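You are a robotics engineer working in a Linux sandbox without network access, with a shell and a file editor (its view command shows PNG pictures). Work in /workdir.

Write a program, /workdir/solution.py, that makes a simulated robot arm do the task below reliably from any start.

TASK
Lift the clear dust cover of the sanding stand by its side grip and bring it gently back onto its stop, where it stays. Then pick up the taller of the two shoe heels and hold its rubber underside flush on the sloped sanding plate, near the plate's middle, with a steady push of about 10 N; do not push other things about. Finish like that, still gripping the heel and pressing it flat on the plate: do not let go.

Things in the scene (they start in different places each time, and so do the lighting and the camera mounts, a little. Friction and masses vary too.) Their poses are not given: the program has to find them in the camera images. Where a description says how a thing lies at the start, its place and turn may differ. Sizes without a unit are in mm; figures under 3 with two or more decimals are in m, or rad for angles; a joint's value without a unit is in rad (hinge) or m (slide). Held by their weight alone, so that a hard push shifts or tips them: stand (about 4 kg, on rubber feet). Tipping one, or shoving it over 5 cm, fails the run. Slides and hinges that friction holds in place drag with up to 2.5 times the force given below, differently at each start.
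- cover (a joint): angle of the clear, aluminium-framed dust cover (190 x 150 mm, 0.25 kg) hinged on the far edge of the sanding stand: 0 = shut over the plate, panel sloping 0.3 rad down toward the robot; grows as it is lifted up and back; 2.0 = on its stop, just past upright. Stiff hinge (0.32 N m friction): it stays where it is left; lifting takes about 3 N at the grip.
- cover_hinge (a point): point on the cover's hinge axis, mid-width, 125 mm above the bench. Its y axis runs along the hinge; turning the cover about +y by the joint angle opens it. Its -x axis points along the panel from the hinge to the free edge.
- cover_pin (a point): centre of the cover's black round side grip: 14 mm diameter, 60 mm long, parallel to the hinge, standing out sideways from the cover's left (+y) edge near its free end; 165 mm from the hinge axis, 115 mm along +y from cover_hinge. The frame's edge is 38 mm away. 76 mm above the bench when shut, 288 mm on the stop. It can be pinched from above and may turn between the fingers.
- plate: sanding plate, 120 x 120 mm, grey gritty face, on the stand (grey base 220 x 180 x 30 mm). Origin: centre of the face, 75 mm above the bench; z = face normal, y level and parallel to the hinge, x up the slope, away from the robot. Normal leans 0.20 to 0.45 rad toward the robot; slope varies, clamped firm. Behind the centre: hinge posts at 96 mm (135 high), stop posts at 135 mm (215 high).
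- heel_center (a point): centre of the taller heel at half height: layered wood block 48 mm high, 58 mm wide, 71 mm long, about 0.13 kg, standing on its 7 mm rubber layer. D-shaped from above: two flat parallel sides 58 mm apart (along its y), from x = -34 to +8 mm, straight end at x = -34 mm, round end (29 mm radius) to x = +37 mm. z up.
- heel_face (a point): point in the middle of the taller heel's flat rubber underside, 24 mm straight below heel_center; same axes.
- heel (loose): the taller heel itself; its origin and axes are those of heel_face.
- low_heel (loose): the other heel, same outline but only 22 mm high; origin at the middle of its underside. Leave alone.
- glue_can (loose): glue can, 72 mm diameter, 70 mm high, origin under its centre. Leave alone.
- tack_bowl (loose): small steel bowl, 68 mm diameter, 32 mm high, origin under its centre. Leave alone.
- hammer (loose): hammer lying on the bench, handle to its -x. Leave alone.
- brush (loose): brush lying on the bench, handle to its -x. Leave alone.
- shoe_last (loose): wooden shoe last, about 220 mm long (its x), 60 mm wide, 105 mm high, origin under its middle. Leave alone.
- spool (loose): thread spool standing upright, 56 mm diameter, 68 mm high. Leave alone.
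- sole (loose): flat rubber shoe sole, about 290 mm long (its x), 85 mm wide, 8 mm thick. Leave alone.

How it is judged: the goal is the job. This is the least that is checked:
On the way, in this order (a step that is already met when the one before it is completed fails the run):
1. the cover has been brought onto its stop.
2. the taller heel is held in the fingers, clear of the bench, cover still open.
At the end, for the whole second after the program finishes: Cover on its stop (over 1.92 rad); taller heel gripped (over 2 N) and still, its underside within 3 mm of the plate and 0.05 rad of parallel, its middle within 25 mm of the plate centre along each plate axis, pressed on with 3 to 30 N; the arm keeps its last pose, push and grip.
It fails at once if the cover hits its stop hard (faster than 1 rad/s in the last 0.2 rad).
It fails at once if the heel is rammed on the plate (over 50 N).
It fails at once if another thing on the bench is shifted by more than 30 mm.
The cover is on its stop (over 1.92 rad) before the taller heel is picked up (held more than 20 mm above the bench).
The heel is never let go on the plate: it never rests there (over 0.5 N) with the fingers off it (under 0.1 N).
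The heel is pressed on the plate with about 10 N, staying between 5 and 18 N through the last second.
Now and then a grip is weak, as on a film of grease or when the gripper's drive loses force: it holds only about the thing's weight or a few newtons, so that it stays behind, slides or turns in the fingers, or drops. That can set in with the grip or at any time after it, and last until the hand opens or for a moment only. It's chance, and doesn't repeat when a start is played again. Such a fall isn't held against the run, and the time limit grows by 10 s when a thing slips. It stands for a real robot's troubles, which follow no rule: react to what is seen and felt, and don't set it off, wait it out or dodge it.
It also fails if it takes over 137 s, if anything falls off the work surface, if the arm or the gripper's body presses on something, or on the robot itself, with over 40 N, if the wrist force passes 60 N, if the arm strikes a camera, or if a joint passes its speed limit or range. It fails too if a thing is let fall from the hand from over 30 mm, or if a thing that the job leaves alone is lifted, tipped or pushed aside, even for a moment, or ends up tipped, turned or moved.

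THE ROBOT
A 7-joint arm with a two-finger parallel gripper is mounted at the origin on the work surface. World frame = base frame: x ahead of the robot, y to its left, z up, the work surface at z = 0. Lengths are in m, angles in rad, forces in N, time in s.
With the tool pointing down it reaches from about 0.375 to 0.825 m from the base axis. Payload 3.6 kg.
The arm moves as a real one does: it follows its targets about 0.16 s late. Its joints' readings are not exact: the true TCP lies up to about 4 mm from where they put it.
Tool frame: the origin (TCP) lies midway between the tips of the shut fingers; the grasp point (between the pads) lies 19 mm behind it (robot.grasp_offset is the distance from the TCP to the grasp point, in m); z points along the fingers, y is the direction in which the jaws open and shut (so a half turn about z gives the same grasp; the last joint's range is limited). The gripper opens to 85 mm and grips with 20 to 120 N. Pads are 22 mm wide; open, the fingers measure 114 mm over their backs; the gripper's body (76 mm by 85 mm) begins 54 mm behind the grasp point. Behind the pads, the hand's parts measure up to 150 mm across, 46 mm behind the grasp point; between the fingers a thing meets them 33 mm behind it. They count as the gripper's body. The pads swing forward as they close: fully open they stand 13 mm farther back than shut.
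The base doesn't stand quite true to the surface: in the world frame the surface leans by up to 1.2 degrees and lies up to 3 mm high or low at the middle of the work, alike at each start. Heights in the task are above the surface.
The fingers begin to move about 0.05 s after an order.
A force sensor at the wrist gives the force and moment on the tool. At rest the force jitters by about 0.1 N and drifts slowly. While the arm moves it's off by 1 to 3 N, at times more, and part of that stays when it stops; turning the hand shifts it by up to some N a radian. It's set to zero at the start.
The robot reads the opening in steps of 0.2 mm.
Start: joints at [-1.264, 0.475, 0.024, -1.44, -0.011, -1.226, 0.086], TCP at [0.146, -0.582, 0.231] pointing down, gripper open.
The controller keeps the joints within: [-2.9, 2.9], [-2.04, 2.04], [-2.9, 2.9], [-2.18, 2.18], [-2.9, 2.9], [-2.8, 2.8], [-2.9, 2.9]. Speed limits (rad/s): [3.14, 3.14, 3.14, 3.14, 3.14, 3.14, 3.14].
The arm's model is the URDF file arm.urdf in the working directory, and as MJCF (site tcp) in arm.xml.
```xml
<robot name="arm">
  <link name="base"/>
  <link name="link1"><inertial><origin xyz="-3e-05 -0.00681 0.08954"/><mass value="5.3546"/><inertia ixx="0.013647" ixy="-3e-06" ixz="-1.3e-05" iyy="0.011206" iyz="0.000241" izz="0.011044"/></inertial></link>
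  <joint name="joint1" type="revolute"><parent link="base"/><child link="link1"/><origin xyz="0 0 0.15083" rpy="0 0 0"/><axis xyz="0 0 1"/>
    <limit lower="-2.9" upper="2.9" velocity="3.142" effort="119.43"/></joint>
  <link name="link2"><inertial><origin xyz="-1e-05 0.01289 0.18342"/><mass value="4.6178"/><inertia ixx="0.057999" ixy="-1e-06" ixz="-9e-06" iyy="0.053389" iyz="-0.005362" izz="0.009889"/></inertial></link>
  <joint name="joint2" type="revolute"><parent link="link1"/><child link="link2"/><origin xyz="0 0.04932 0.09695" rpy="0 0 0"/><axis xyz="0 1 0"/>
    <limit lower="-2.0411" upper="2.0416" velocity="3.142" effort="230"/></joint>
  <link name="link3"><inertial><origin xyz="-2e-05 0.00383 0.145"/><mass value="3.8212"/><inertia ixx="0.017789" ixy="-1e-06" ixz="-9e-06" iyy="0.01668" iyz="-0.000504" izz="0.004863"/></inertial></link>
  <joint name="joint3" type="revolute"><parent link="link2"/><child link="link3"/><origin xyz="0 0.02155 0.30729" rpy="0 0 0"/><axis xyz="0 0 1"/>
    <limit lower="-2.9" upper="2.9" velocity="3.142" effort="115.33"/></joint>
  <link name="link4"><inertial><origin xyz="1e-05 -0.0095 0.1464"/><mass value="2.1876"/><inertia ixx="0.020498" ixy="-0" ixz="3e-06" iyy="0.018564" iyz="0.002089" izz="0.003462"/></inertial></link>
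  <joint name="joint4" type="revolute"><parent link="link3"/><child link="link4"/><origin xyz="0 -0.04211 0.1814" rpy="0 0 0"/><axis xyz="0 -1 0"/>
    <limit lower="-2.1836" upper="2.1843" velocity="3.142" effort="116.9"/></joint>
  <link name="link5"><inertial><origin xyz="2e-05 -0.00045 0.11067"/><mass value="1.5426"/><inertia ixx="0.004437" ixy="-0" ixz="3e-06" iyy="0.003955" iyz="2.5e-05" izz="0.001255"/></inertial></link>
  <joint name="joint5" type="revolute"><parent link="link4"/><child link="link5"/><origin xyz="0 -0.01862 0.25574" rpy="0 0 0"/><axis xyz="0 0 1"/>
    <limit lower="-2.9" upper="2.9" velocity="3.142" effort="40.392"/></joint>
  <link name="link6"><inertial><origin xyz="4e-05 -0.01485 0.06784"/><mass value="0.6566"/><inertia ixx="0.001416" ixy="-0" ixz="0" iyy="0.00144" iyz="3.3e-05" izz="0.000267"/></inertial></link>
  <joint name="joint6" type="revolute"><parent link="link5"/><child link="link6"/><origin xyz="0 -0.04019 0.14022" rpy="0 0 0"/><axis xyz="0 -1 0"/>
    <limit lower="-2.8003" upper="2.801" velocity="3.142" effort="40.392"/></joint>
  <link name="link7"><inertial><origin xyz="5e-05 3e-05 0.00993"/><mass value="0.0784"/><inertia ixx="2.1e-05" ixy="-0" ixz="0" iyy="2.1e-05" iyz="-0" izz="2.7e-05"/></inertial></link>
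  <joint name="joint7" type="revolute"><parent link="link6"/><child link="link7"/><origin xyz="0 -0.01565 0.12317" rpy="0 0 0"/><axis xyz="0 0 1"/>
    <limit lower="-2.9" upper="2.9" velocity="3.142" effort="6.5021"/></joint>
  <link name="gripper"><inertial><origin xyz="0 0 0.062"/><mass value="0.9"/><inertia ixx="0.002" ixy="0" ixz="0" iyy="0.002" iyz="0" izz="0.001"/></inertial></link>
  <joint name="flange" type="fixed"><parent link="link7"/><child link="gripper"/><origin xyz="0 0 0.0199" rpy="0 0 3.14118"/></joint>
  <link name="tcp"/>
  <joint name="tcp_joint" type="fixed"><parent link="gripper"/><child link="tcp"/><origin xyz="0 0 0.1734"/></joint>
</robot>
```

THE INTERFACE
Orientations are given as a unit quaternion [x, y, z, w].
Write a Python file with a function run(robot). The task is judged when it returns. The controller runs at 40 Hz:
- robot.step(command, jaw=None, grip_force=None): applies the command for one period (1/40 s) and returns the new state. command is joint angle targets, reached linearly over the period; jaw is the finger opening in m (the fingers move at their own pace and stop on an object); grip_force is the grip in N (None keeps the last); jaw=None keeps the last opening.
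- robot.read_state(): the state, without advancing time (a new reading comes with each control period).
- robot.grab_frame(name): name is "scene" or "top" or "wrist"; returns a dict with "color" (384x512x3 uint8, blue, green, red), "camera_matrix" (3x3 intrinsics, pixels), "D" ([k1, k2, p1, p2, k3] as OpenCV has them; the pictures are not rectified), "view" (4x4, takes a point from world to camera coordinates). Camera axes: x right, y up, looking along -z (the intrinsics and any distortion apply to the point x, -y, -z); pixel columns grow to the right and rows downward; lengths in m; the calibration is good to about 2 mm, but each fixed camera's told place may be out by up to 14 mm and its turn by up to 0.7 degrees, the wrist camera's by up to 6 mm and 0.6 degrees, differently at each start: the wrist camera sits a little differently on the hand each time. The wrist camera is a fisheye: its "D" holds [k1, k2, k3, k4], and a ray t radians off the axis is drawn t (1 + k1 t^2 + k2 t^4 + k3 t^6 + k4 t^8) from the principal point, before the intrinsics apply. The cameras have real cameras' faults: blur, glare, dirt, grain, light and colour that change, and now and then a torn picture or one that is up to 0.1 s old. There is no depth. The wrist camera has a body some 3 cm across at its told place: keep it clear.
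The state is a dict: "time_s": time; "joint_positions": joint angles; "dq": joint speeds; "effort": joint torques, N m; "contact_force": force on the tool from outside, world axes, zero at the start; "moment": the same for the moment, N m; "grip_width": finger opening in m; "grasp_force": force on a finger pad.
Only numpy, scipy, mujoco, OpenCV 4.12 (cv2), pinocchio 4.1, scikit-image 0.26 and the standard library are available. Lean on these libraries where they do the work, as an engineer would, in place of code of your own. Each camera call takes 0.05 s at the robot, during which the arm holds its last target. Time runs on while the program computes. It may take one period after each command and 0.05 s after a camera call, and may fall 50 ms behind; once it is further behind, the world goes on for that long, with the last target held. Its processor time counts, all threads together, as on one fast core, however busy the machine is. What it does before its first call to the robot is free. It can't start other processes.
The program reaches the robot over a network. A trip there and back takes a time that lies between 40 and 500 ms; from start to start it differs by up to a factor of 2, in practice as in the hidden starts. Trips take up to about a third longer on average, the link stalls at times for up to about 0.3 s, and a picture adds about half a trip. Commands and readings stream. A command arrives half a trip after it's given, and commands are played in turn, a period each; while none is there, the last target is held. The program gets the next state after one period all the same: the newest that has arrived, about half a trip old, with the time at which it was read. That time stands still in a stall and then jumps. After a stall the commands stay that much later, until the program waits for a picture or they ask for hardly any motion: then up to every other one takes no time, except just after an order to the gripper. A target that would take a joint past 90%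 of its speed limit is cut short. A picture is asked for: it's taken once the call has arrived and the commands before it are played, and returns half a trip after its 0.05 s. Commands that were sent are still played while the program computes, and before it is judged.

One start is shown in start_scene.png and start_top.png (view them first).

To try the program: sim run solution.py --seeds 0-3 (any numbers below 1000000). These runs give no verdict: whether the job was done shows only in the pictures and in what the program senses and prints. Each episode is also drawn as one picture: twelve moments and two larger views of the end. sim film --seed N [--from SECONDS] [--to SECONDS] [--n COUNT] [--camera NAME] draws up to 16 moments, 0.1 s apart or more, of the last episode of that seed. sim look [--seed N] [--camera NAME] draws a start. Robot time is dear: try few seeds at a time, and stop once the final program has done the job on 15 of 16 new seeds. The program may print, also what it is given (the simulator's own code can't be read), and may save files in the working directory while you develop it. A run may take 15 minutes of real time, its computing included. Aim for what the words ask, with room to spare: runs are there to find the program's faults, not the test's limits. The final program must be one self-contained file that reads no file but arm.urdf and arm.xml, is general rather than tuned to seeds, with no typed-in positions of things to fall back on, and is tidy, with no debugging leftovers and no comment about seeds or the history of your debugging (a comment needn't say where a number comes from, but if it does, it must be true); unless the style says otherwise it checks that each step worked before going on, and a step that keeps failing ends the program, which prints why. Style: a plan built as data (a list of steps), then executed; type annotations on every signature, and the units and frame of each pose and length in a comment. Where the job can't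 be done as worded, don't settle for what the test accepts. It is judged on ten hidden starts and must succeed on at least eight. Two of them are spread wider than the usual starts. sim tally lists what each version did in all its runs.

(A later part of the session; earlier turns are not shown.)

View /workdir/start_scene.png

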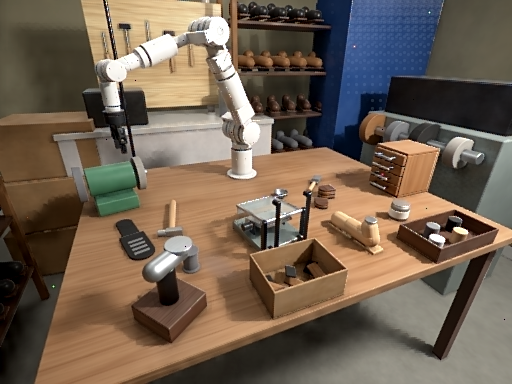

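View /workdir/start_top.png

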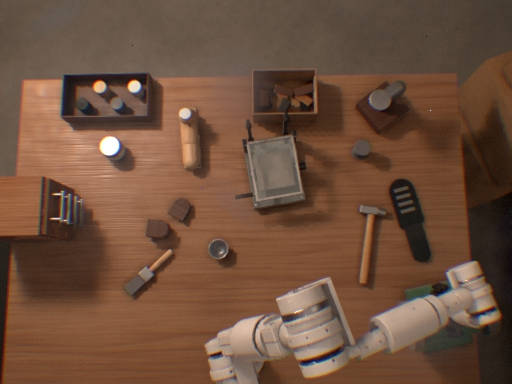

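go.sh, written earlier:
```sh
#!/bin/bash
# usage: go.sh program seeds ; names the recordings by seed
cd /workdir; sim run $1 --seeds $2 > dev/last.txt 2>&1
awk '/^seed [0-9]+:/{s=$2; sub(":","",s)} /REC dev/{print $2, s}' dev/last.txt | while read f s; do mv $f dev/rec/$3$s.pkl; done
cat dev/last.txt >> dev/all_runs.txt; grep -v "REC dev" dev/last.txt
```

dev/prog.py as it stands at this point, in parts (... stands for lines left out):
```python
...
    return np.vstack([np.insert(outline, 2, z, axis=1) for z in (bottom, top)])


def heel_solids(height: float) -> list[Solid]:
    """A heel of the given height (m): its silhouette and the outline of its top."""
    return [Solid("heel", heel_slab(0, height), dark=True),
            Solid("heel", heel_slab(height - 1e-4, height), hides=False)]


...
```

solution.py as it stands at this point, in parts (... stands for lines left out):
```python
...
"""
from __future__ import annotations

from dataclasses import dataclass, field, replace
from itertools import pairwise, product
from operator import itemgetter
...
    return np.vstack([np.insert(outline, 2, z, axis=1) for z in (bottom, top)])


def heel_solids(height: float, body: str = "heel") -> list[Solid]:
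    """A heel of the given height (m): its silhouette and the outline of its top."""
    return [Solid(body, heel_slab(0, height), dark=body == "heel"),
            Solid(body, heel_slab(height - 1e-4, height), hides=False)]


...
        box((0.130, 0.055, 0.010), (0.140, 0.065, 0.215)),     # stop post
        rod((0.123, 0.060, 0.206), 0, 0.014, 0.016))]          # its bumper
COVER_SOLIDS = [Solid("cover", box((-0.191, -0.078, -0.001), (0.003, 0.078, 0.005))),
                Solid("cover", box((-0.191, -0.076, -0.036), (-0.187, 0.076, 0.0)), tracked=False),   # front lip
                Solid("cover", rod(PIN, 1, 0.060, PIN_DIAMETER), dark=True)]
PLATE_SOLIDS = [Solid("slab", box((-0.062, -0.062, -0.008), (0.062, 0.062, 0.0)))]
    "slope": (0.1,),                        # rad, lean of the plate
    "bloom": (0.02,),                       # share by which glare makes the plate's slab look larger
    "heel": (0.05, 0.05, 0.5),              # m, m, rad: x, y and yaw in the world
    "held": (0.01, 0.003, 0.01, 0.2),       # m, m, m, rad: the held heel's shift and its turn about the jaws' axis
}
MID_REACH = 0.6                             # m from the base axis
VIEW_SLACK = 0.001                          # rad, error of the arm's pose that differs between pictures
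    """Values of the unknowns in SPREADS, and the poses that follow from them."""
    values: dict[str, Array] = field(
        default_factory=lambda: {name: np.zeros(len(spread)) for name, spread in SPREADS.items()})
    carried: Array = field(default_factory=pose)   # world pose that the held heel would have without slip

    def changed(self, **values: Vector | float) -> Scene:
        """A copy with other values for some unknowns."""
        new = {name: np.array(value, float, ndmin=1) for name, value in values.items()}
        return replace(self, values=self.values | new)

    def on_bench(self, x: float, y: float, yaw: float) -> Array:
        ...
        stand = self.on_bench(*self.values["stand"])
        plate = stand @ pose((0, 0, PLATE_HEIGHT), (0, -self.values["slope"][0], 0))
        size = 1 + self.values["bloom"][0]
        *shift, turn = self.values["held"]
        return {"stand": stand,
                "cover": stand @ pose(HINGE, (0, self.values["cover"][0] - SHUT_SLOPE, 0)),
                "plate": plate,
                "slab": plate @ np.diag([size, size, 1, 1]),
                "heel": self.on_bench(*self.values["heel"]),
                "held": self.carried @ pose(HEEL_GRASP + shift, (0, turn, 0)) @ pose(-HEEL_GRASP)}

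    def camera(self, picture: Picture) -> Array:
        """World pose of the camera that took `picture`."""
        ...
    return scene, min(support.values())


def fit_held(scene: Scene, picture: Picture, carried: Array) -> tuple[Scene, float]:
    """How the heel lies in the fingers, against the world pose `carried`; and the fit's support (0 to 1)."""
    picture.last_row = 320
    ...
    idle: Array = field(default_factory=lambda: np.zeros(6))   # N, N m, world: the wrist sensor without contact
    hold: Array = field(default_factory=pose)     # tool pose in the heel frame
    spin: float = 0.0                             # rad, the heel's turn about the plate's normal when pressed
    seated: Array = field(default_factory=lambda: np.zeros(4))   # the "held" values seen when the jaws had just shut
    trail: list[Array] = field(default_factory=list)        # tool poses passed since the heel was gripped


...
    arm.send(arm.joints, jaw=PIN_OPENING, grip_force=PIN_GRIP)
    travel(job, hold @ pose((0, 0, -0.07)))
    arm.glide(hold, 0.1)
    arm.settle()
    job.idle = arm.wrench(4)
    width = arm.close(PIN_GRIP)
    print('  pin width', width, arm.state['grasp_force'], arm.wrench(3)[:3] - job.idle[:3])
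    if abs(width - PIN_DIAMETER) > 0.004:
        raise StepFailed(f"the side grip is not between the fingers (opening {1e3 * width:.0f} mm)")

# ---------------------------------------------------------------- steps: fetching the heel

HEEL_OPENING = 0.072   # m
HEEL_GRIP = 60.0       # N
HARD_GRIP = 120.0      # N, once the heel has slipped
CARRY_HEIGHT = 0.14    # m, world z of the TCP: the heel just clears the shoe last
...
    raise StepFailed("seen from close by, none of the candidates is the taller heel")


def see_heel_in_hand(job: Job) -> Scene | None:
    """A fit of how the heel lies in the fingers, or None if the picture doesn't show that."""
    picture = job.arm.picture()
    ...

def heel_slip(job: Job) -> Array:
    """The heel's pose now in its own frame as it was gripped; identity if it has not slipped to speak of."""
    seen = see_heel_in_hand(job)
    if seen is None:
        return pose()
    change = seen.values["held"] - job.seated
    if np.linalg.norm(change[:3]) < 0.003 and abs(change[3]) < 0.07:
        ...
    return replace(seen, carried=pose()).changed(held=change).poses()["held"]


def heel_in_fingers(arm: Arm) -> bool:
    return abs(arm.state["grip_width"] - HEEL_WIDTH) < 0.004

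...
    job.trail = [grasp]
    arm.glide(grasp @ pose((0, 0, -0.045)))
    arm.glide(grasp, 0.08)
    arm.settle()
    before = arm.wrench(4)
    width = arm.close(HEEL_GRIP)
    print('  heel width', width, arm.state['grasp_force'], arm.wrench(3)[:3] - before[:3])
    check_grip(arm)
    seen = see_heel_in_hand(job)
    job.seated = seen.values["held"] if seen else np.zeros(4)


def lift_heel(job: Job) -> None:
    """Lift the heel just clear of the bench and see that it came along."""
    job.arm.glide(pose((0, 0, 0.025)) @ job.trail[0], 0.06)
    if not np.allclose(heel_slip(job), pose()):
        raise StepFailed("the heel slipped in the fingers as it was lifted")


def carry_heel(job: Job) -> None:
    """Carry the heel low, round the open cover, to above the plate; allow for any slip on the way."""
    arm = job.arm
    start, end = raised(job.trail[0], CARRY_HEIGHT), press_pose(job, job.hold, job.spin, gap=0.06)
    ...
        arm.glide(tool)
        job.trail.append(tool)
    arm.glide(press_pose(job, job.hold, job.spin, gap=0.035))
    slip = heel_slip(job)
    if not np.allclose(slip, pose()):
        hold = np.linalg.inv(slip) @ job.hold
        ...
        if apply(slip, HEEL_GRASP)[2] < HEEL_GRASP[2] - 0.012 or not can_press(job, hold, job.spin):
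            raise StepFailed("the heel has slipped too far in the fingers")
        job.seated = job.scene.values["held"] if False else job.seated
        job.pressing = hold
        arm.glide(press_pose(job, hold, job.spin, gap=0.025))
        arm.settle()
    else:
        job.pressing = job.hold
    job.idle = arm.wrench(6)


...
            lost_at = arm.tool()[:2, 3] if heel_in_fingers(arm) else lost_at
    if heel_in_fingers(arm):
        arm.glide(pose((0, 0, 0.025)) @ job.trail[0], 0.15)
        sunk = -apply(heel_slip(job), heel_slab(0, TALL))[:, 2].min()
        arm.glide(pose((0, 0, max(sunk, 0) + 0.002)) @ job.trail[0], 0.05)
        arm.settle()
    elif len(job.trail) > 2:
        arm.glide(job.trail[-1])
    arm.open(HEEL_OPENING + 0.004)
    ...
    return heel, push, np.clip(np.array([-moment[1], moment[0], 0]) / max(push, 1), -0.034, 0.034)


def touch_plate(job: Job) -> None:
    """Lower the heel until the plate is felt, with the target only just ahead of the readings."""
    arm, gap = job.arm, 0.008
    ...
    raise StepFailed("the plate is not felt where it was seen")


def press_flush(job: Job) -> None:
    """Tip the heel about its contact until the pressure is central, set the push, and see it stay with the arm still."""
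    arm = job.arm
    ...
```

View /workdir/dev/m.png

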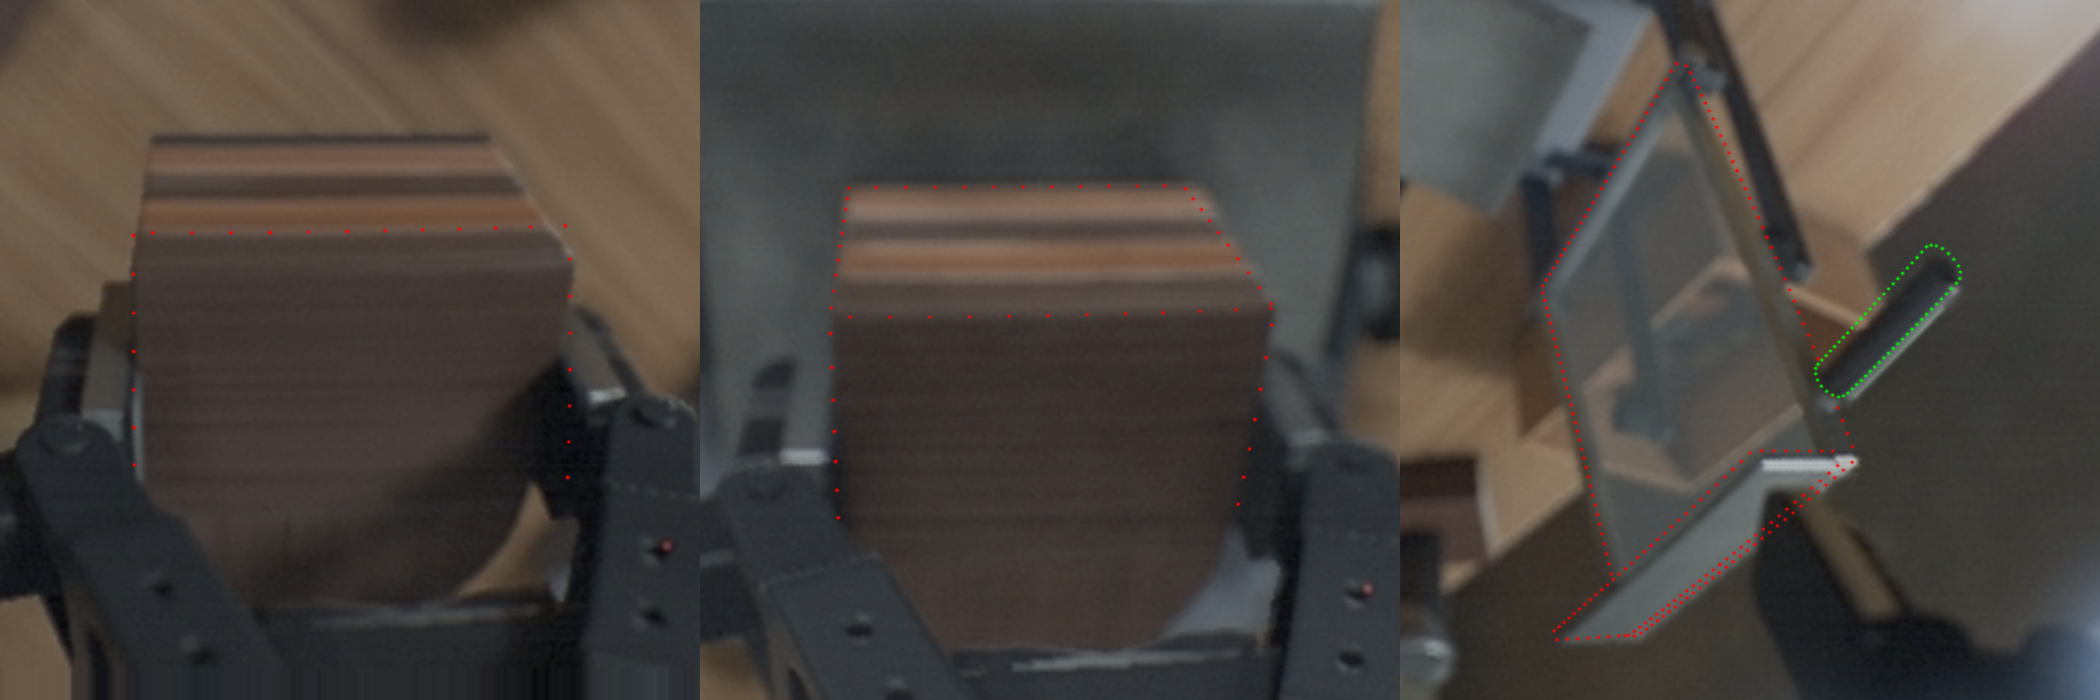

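```bash
cd /workdir && python3 - <<'E'
s=open('/workdir/src/b_vision.py').read()
s=s.replace('def heel_solids(height: float, body: str = "heel")','def heel_solids(height: float)').replace('Solid(body, heel_slab(0, height), dark=body == "heel")','Solid("heel", heel_slab(0, height), dark=True)').replace('Solid(body, heel_slab(height - 1e-4','Solid("heel", heel_slab(height - 1e-4')
s=s.replace('''    "held": (0.01, 0.003, 0.01, 0.2),       # m, m, m, rad: the held heel's shift and its turn about the jaws' axis
''','').replace('''    carried: Array = field(default_factory=pose)   # world pose that the held heel would have without slip
''','').replace('''        *shift, turn = self.values["held"]
''','').replace('''),
                "held": self.carried @ pose(HEEL_GRASP + shift, (0, turn, 0)) @ pose(-HEEL_GRASP)}''',')}').replace("return replace(self, values=self.values | new)","return Scene(self.values | new)")
s=s.replace("(-0.191, -0.076, -0.036)","(-0.191, -0.076, -0.034)")
open('/workdir/src/b_vision.py','w').write(s)
s=open('/workdir/src/a_head.py').read()
s=s.replace(", field, replace",", field")
import re
s=re.sub(r"HEEL_GRASP.*\n","",s)
open('/workdir/src/a_head.py','w').write(s)
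s=open('/workdir/src/c_find.py').read()
s=s[:s.index("def fit_held")]+'''class Stripes:
    """The layers on the side of the gripped heel that faces the wrist camera, as a template for noticing slip."""

    def __init__(self, scene: Scene, picture: Picture) -> None:
        """From a picture in which the heel still stands where `scene` has it."""
        camera, heel = scene.camera(picture), scene.poses()["heel"]
        end = 0.034 * np.sign(apply(np.linalg.inv(heel), camera[:3, 3])[0])
        pixels = picture.project(camera, apply(heel, box((end, -0.018, 0.008), (end, 0.018, TALL))))
        (self.left, self.top), (right, bottom) = pixels.min(axis=0).astype(int), pixels.max(axis=0).astype(int)
        self.template = self.layers(picture)[self.top:bottom + 2, self.left:right]

    @staticmethod
    def layers(picture: Picture) -> Array:
        """Colour change down the rows, evened out so that light and shade matter little."""
        slopes = cv2.blur(picture.slopes[1], (9, 1))
        return slopes / (cv2.blur(magnitude(slopes), (9, 9))[..., None] + 0.5)

    def match(self, picture: Picture) -> tuple[float, float]:
        """Correlation (-1 to 1) with the stripes within 3 px of their first place, and farther up or down."""
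        reach, (height, width) = 30, self.template.shape[:2]
        strip = self.layers(picture)[self.top - reach:self.top + height + reach, self.left:self.left + width]
        scores = cv2.matchTemplate(strip, self.template, cv2.TM_CCOEFF_NORMED)[:, 0]
        near = np.abs(np.arange(len(scores)) - reach) <= 3
        print('  stripes', scores.argmax() - reach, scores[near].max().round(2), scores[~near].max().round(2))
        return float(scores[near].max()), float(scores[~near].max())


'''
open('/workdir/src/c_find.py','w').write(s)
s=open('/workdir/src/e_job.py').read()
s=s.replace('''    seated: Array = field(default_factory=lambda: np.zeros(4))   # the "held" values seen when the jaws had just shut
''','''    stripes: Stripes | None = None                # how the heel looked when the jaws had just shut
''')
s=s.replace("HEEL_OPENING = 0.072   # m\n","HEEL_GRASP = (-0.007, 0.0, 0.035)   # m, heel frame: high on the flat sides, to spare the neighbours\nHEEL_OPENING = 0.072   # m\n")
a=s.index("def see_heel_in_hand"); b=s.index("def heel_in_fingers")
s=s[:a]+'''def check_seat(job: Job) -> None:
    """Raise if two pictures running show the heel shifted or turned in the fingers."""
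    for _ in range(2):
        in_place, elsewhere = job.stripes.match(job.arm.picture())
        if in_place > max(0.45, elsewhere):
            return
    raise StepFailed("the heel has slipped in the fingers")


'''+s[b:]
s=s.replace('''    seen = see_heel_in_hand(job)
    job.seated = seen.values["held"] if seen else np.zeros(4)
''','''    job.stripes = Stripes(job.scene, arm.picture())
''')
s=s.replace('''    if not np.allclose(heel_slip(job), pose()):
        raise StepFailed("the heel slipped in the fingers as it was lifted")
''','''    check_seat(job)
''')
a=s.index("    slip = heel_slip(job)"); b=s.index("    job.idle = arm.wrench(6)")
s=s[:a]+"    check_seat(job)\n"+s[b:]
s=s.replace("to above the plate; allow for any slip on the way.","to above the plate.")
s=s.replace('''        sunk = -apply(heel_slip(job), heel_slab(0, TALL))[:, 2].min()
        arm.glide(pose((0, 0, max(sunk, 0) + 0.002)) @ job.trail[0], 0.05)
        arm.settle()
''','''        arm.settle()
        job.idle = arm.wrench(6)
        lower_until_felt(job, job.scene.poses()["heel"], floor=0.004, lead=0.002)
''')
a=s.index("def touch_plate"); b=s.index("def press_flush")
s=s[:a]+'''def lower_until_felt(job: Job, seat: Array, floor: float, lead: float) -> bool:
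    """Move the heel down the z axis of `seat` until it touches (True) or is `floor` (m) above the seat (False).

    Near the seat the target runs only `lead` (m) ahead of the readings, which bounds the first push."""
    arm, to_seat = job.arm, np.linalg.inv(seat)
    start = arm.target
    top = gap = (to_seat @ start @ np.linalg.inv(job.hold))[2, 3]
    for _ in range(round(20 / PERIOD)):
        heel, push, _ = feel(job)
        height = (to_seat @ heel)[2, 3]
        if push > 1.8 or height < floor:
            print('  touch', height, push)
            return push > 1.8
        gap = min(gap, max(gap - 0.008 * PERIOD, height - lead - np.clip(0.2 * (height - 0.003), 0, 0.0008)))
        arm.track(pose((gap - top) * seat[:3, 2]) @ start)
    return False


def touch_plate(job: Job) -> None:
    """Bring the heel gently onto the middle of the plate."""
    arm = job.arm
    arm.glide(press_pose(job, job.hold, job.spin, gap=0.008), 0.05)
    arm.settle(0.002)
    arm.wait(0.2)
    if feel(job)[1] < 3:
        job.idle = arm.wrench(8)
    if not lower_until_felt(job, job.scene.poses()["plate"], floor=-0.009, lead=MAX_LEAD):
        raise StepFailed("the plate is not felt where it was seen")


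'''+s[b:]
s=s.replace("job.pressing","job.hold")
open('/workdir/src/e_job.py','w').write(s)
E
cat > dev/build.sh <<'E'
cd /workdir; cat src/*.py > solution.py; cat solution.py dev/rec.py > dev/prog.py
E
sh dev/build.sh; dev/go.sh dev/prog.py 0 c | sed 's/np.float..//g'
```

```text
seed 0: ran (138.22 s, 4.37 s of it while the program computed)
  peaks (forces smoothed over 0.04 s; joint_speed as a share of its limit): {'wrist_N': 41.5, 'joint_speed': 0.5}
  printed:
      0.0 s  survey_bench
      top [ 0.5605 -0.1185 -0.16  ] 0.6218109130859375
      0.0 s  locate_stand
      stand {'mount': array([-0.0021,  0.0006, -0.0006,  0.007 ,  0.008 , -0.0025]), 'bench': array([ 0.0031, -0.012 , -0.0084]), 'stand': array([ 0.5498, -0.118 , -0.1996]), 'cover': array([0.2948])} 0.594703857717627
      9.3 s  grip_pin
      pin width 0.013012999999999999 22.26826250553131 [ 2.2979 -0.6165  0.1103]
     15.0 s  swing_cover
      stop at 1.9652651029530954 5.5129288175707964 5.496439581777042 0.0030312847796607387
     28.4 s  release_pin
     29.9 s  check_cover
      cover [ 0.5494 -0.1165 -0.2057] 1.966786342877764 {'cover': 0.5210407072410457, 'stand': 0.6200383785152962}
     31.8 s  measure_plate
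      plate [ 0.5431 -0.1156 -0.2013] [(array([0.358]), array([0.0212]), 0.36), (array([0.3931]), array([0.0123]), 0.36), (array([0.3962]), array([0.0116]), 0.36), (array([0.4003]), array([0.0113]), 0.36)]
     34.6 s  find_heel
      cand [ 0.4863  0.2972 -0.7585] 0.51 0.45
      cand [ 0.5406  0.5914 -1.5856] 0.29 0.3
      cand [ 0.5951  0.3808 -0.903 ] 0.36 0.37
      cand [ 0.4115  0.592  -1.7069] 0.37 0.43
     41.6 s  aim_at_heel
      hold 0.08 0.0 0.0
      close [ 0.4826  0.3048 -0.7324] 0.57 0.41 [ 0.4853  0.3026 -0.7367] {'heel': 0.3873499815923187}
     45.1 s  grip_heel
      heel width 0.056953 69.23912286758423 [ 0.4802 -0.0353 12.9494]
     48.8 s  lift_heel
      stripes 0 0.78 0.43
     50.5 s  carry_heel
      route 2 0.02
      stripes -1 0.34 0.3
      stripes 20 0.32 0.33
             failed: the heel has slipped in the fingers
      touch 0.003878030330603827 0.023594560170484863
     68.5 s  aim_at_heel
      hold 0.08 0.0 0.0
      close [ 0.4802  0.3066 -0.7309] 0.63 0.51 [ 0.4789  0.3082 -0.7453] {'heel': 0.3340380402262676}
     69.2 s  grip_heel
      heel width 0.056953 69.12887334823608 [ 0.9035  0.4616 13.6162]
     72.7 s  lift_heel
             failed: the grip on the heel has gone weak
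      touch 0.02502285351250836 3.8384615761367225
     77.1 s  aim_at_heel
      hold 0.08 0.0 0.0
      close [0.481  0.3031 2.148 ] 0.13 0.27 [0.481  0.3031 2.1503] {'heel': 0.1261597627406518}
             failed: seen from close by, none of the candidates is the taller heel
     80.1 s  find_heel
      cand [ 0.5115  0.3214 -1.07  ] 0.63 0.47
      cand [ 0.4195  0.5849 -1.8094] 0.37 0.35
      cand [ 0.5944  0.3808 -0.8691] 0.38 0.4
      cand [0.3815 0.0831 1.6953] 0.39 0.48
     85.4 s  aim_at_heel
      hold 0.08 0.0 0.0
      close [ 0.5082  0.3287 -1.0504] 0.6 0.43 [ 0.5106  0.3248 -1.0461] {'heel': 0.43877365658875733}
     89.0 s  grip_heel
      heel width 0.056953 68.42418193817139 [ 0.9666  0.9695 13.4457]
     92.6 s  lift_heel
      stripes 0 0.8 0.42
     94.3 s  carry_heel
      route 2 0.02
      stripes -1 0.43 0.31
      stripes -1 0.43 0.3
             failed: the heel has slipped in the fingers
      touch 0.003857087187542049 0.29862238699825533
    112.5 s  aim_at_heel
      hold 0.08 0.0 0.0
      close [ 0.5073  0.3306 -1.0301] 0.62 0.46 [ 0.5095  0.3274 -1.0482] {'heel': 0.3423836823134338}
    113.2 s  grip_heel
      heel width 0.056953 68.74345064163208 [ 1.0885  0.5535 14.0235]
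    116.7 s  lift_heel
      stripes -1 0.76 0.51
    118.4 s  carry_heel
      route 2 0.02
      stripes -2 0.27 0.25
      stripes -2 0.27 0.26
             failed: the heel has slipped in the fingers
      touch 0.003967251710224866 0.4089095499791621
    Giving up: carry_heel failed 3 times.
seed 0 drawn, picture: /workdir/pics/film_7_0.png
1 run
```

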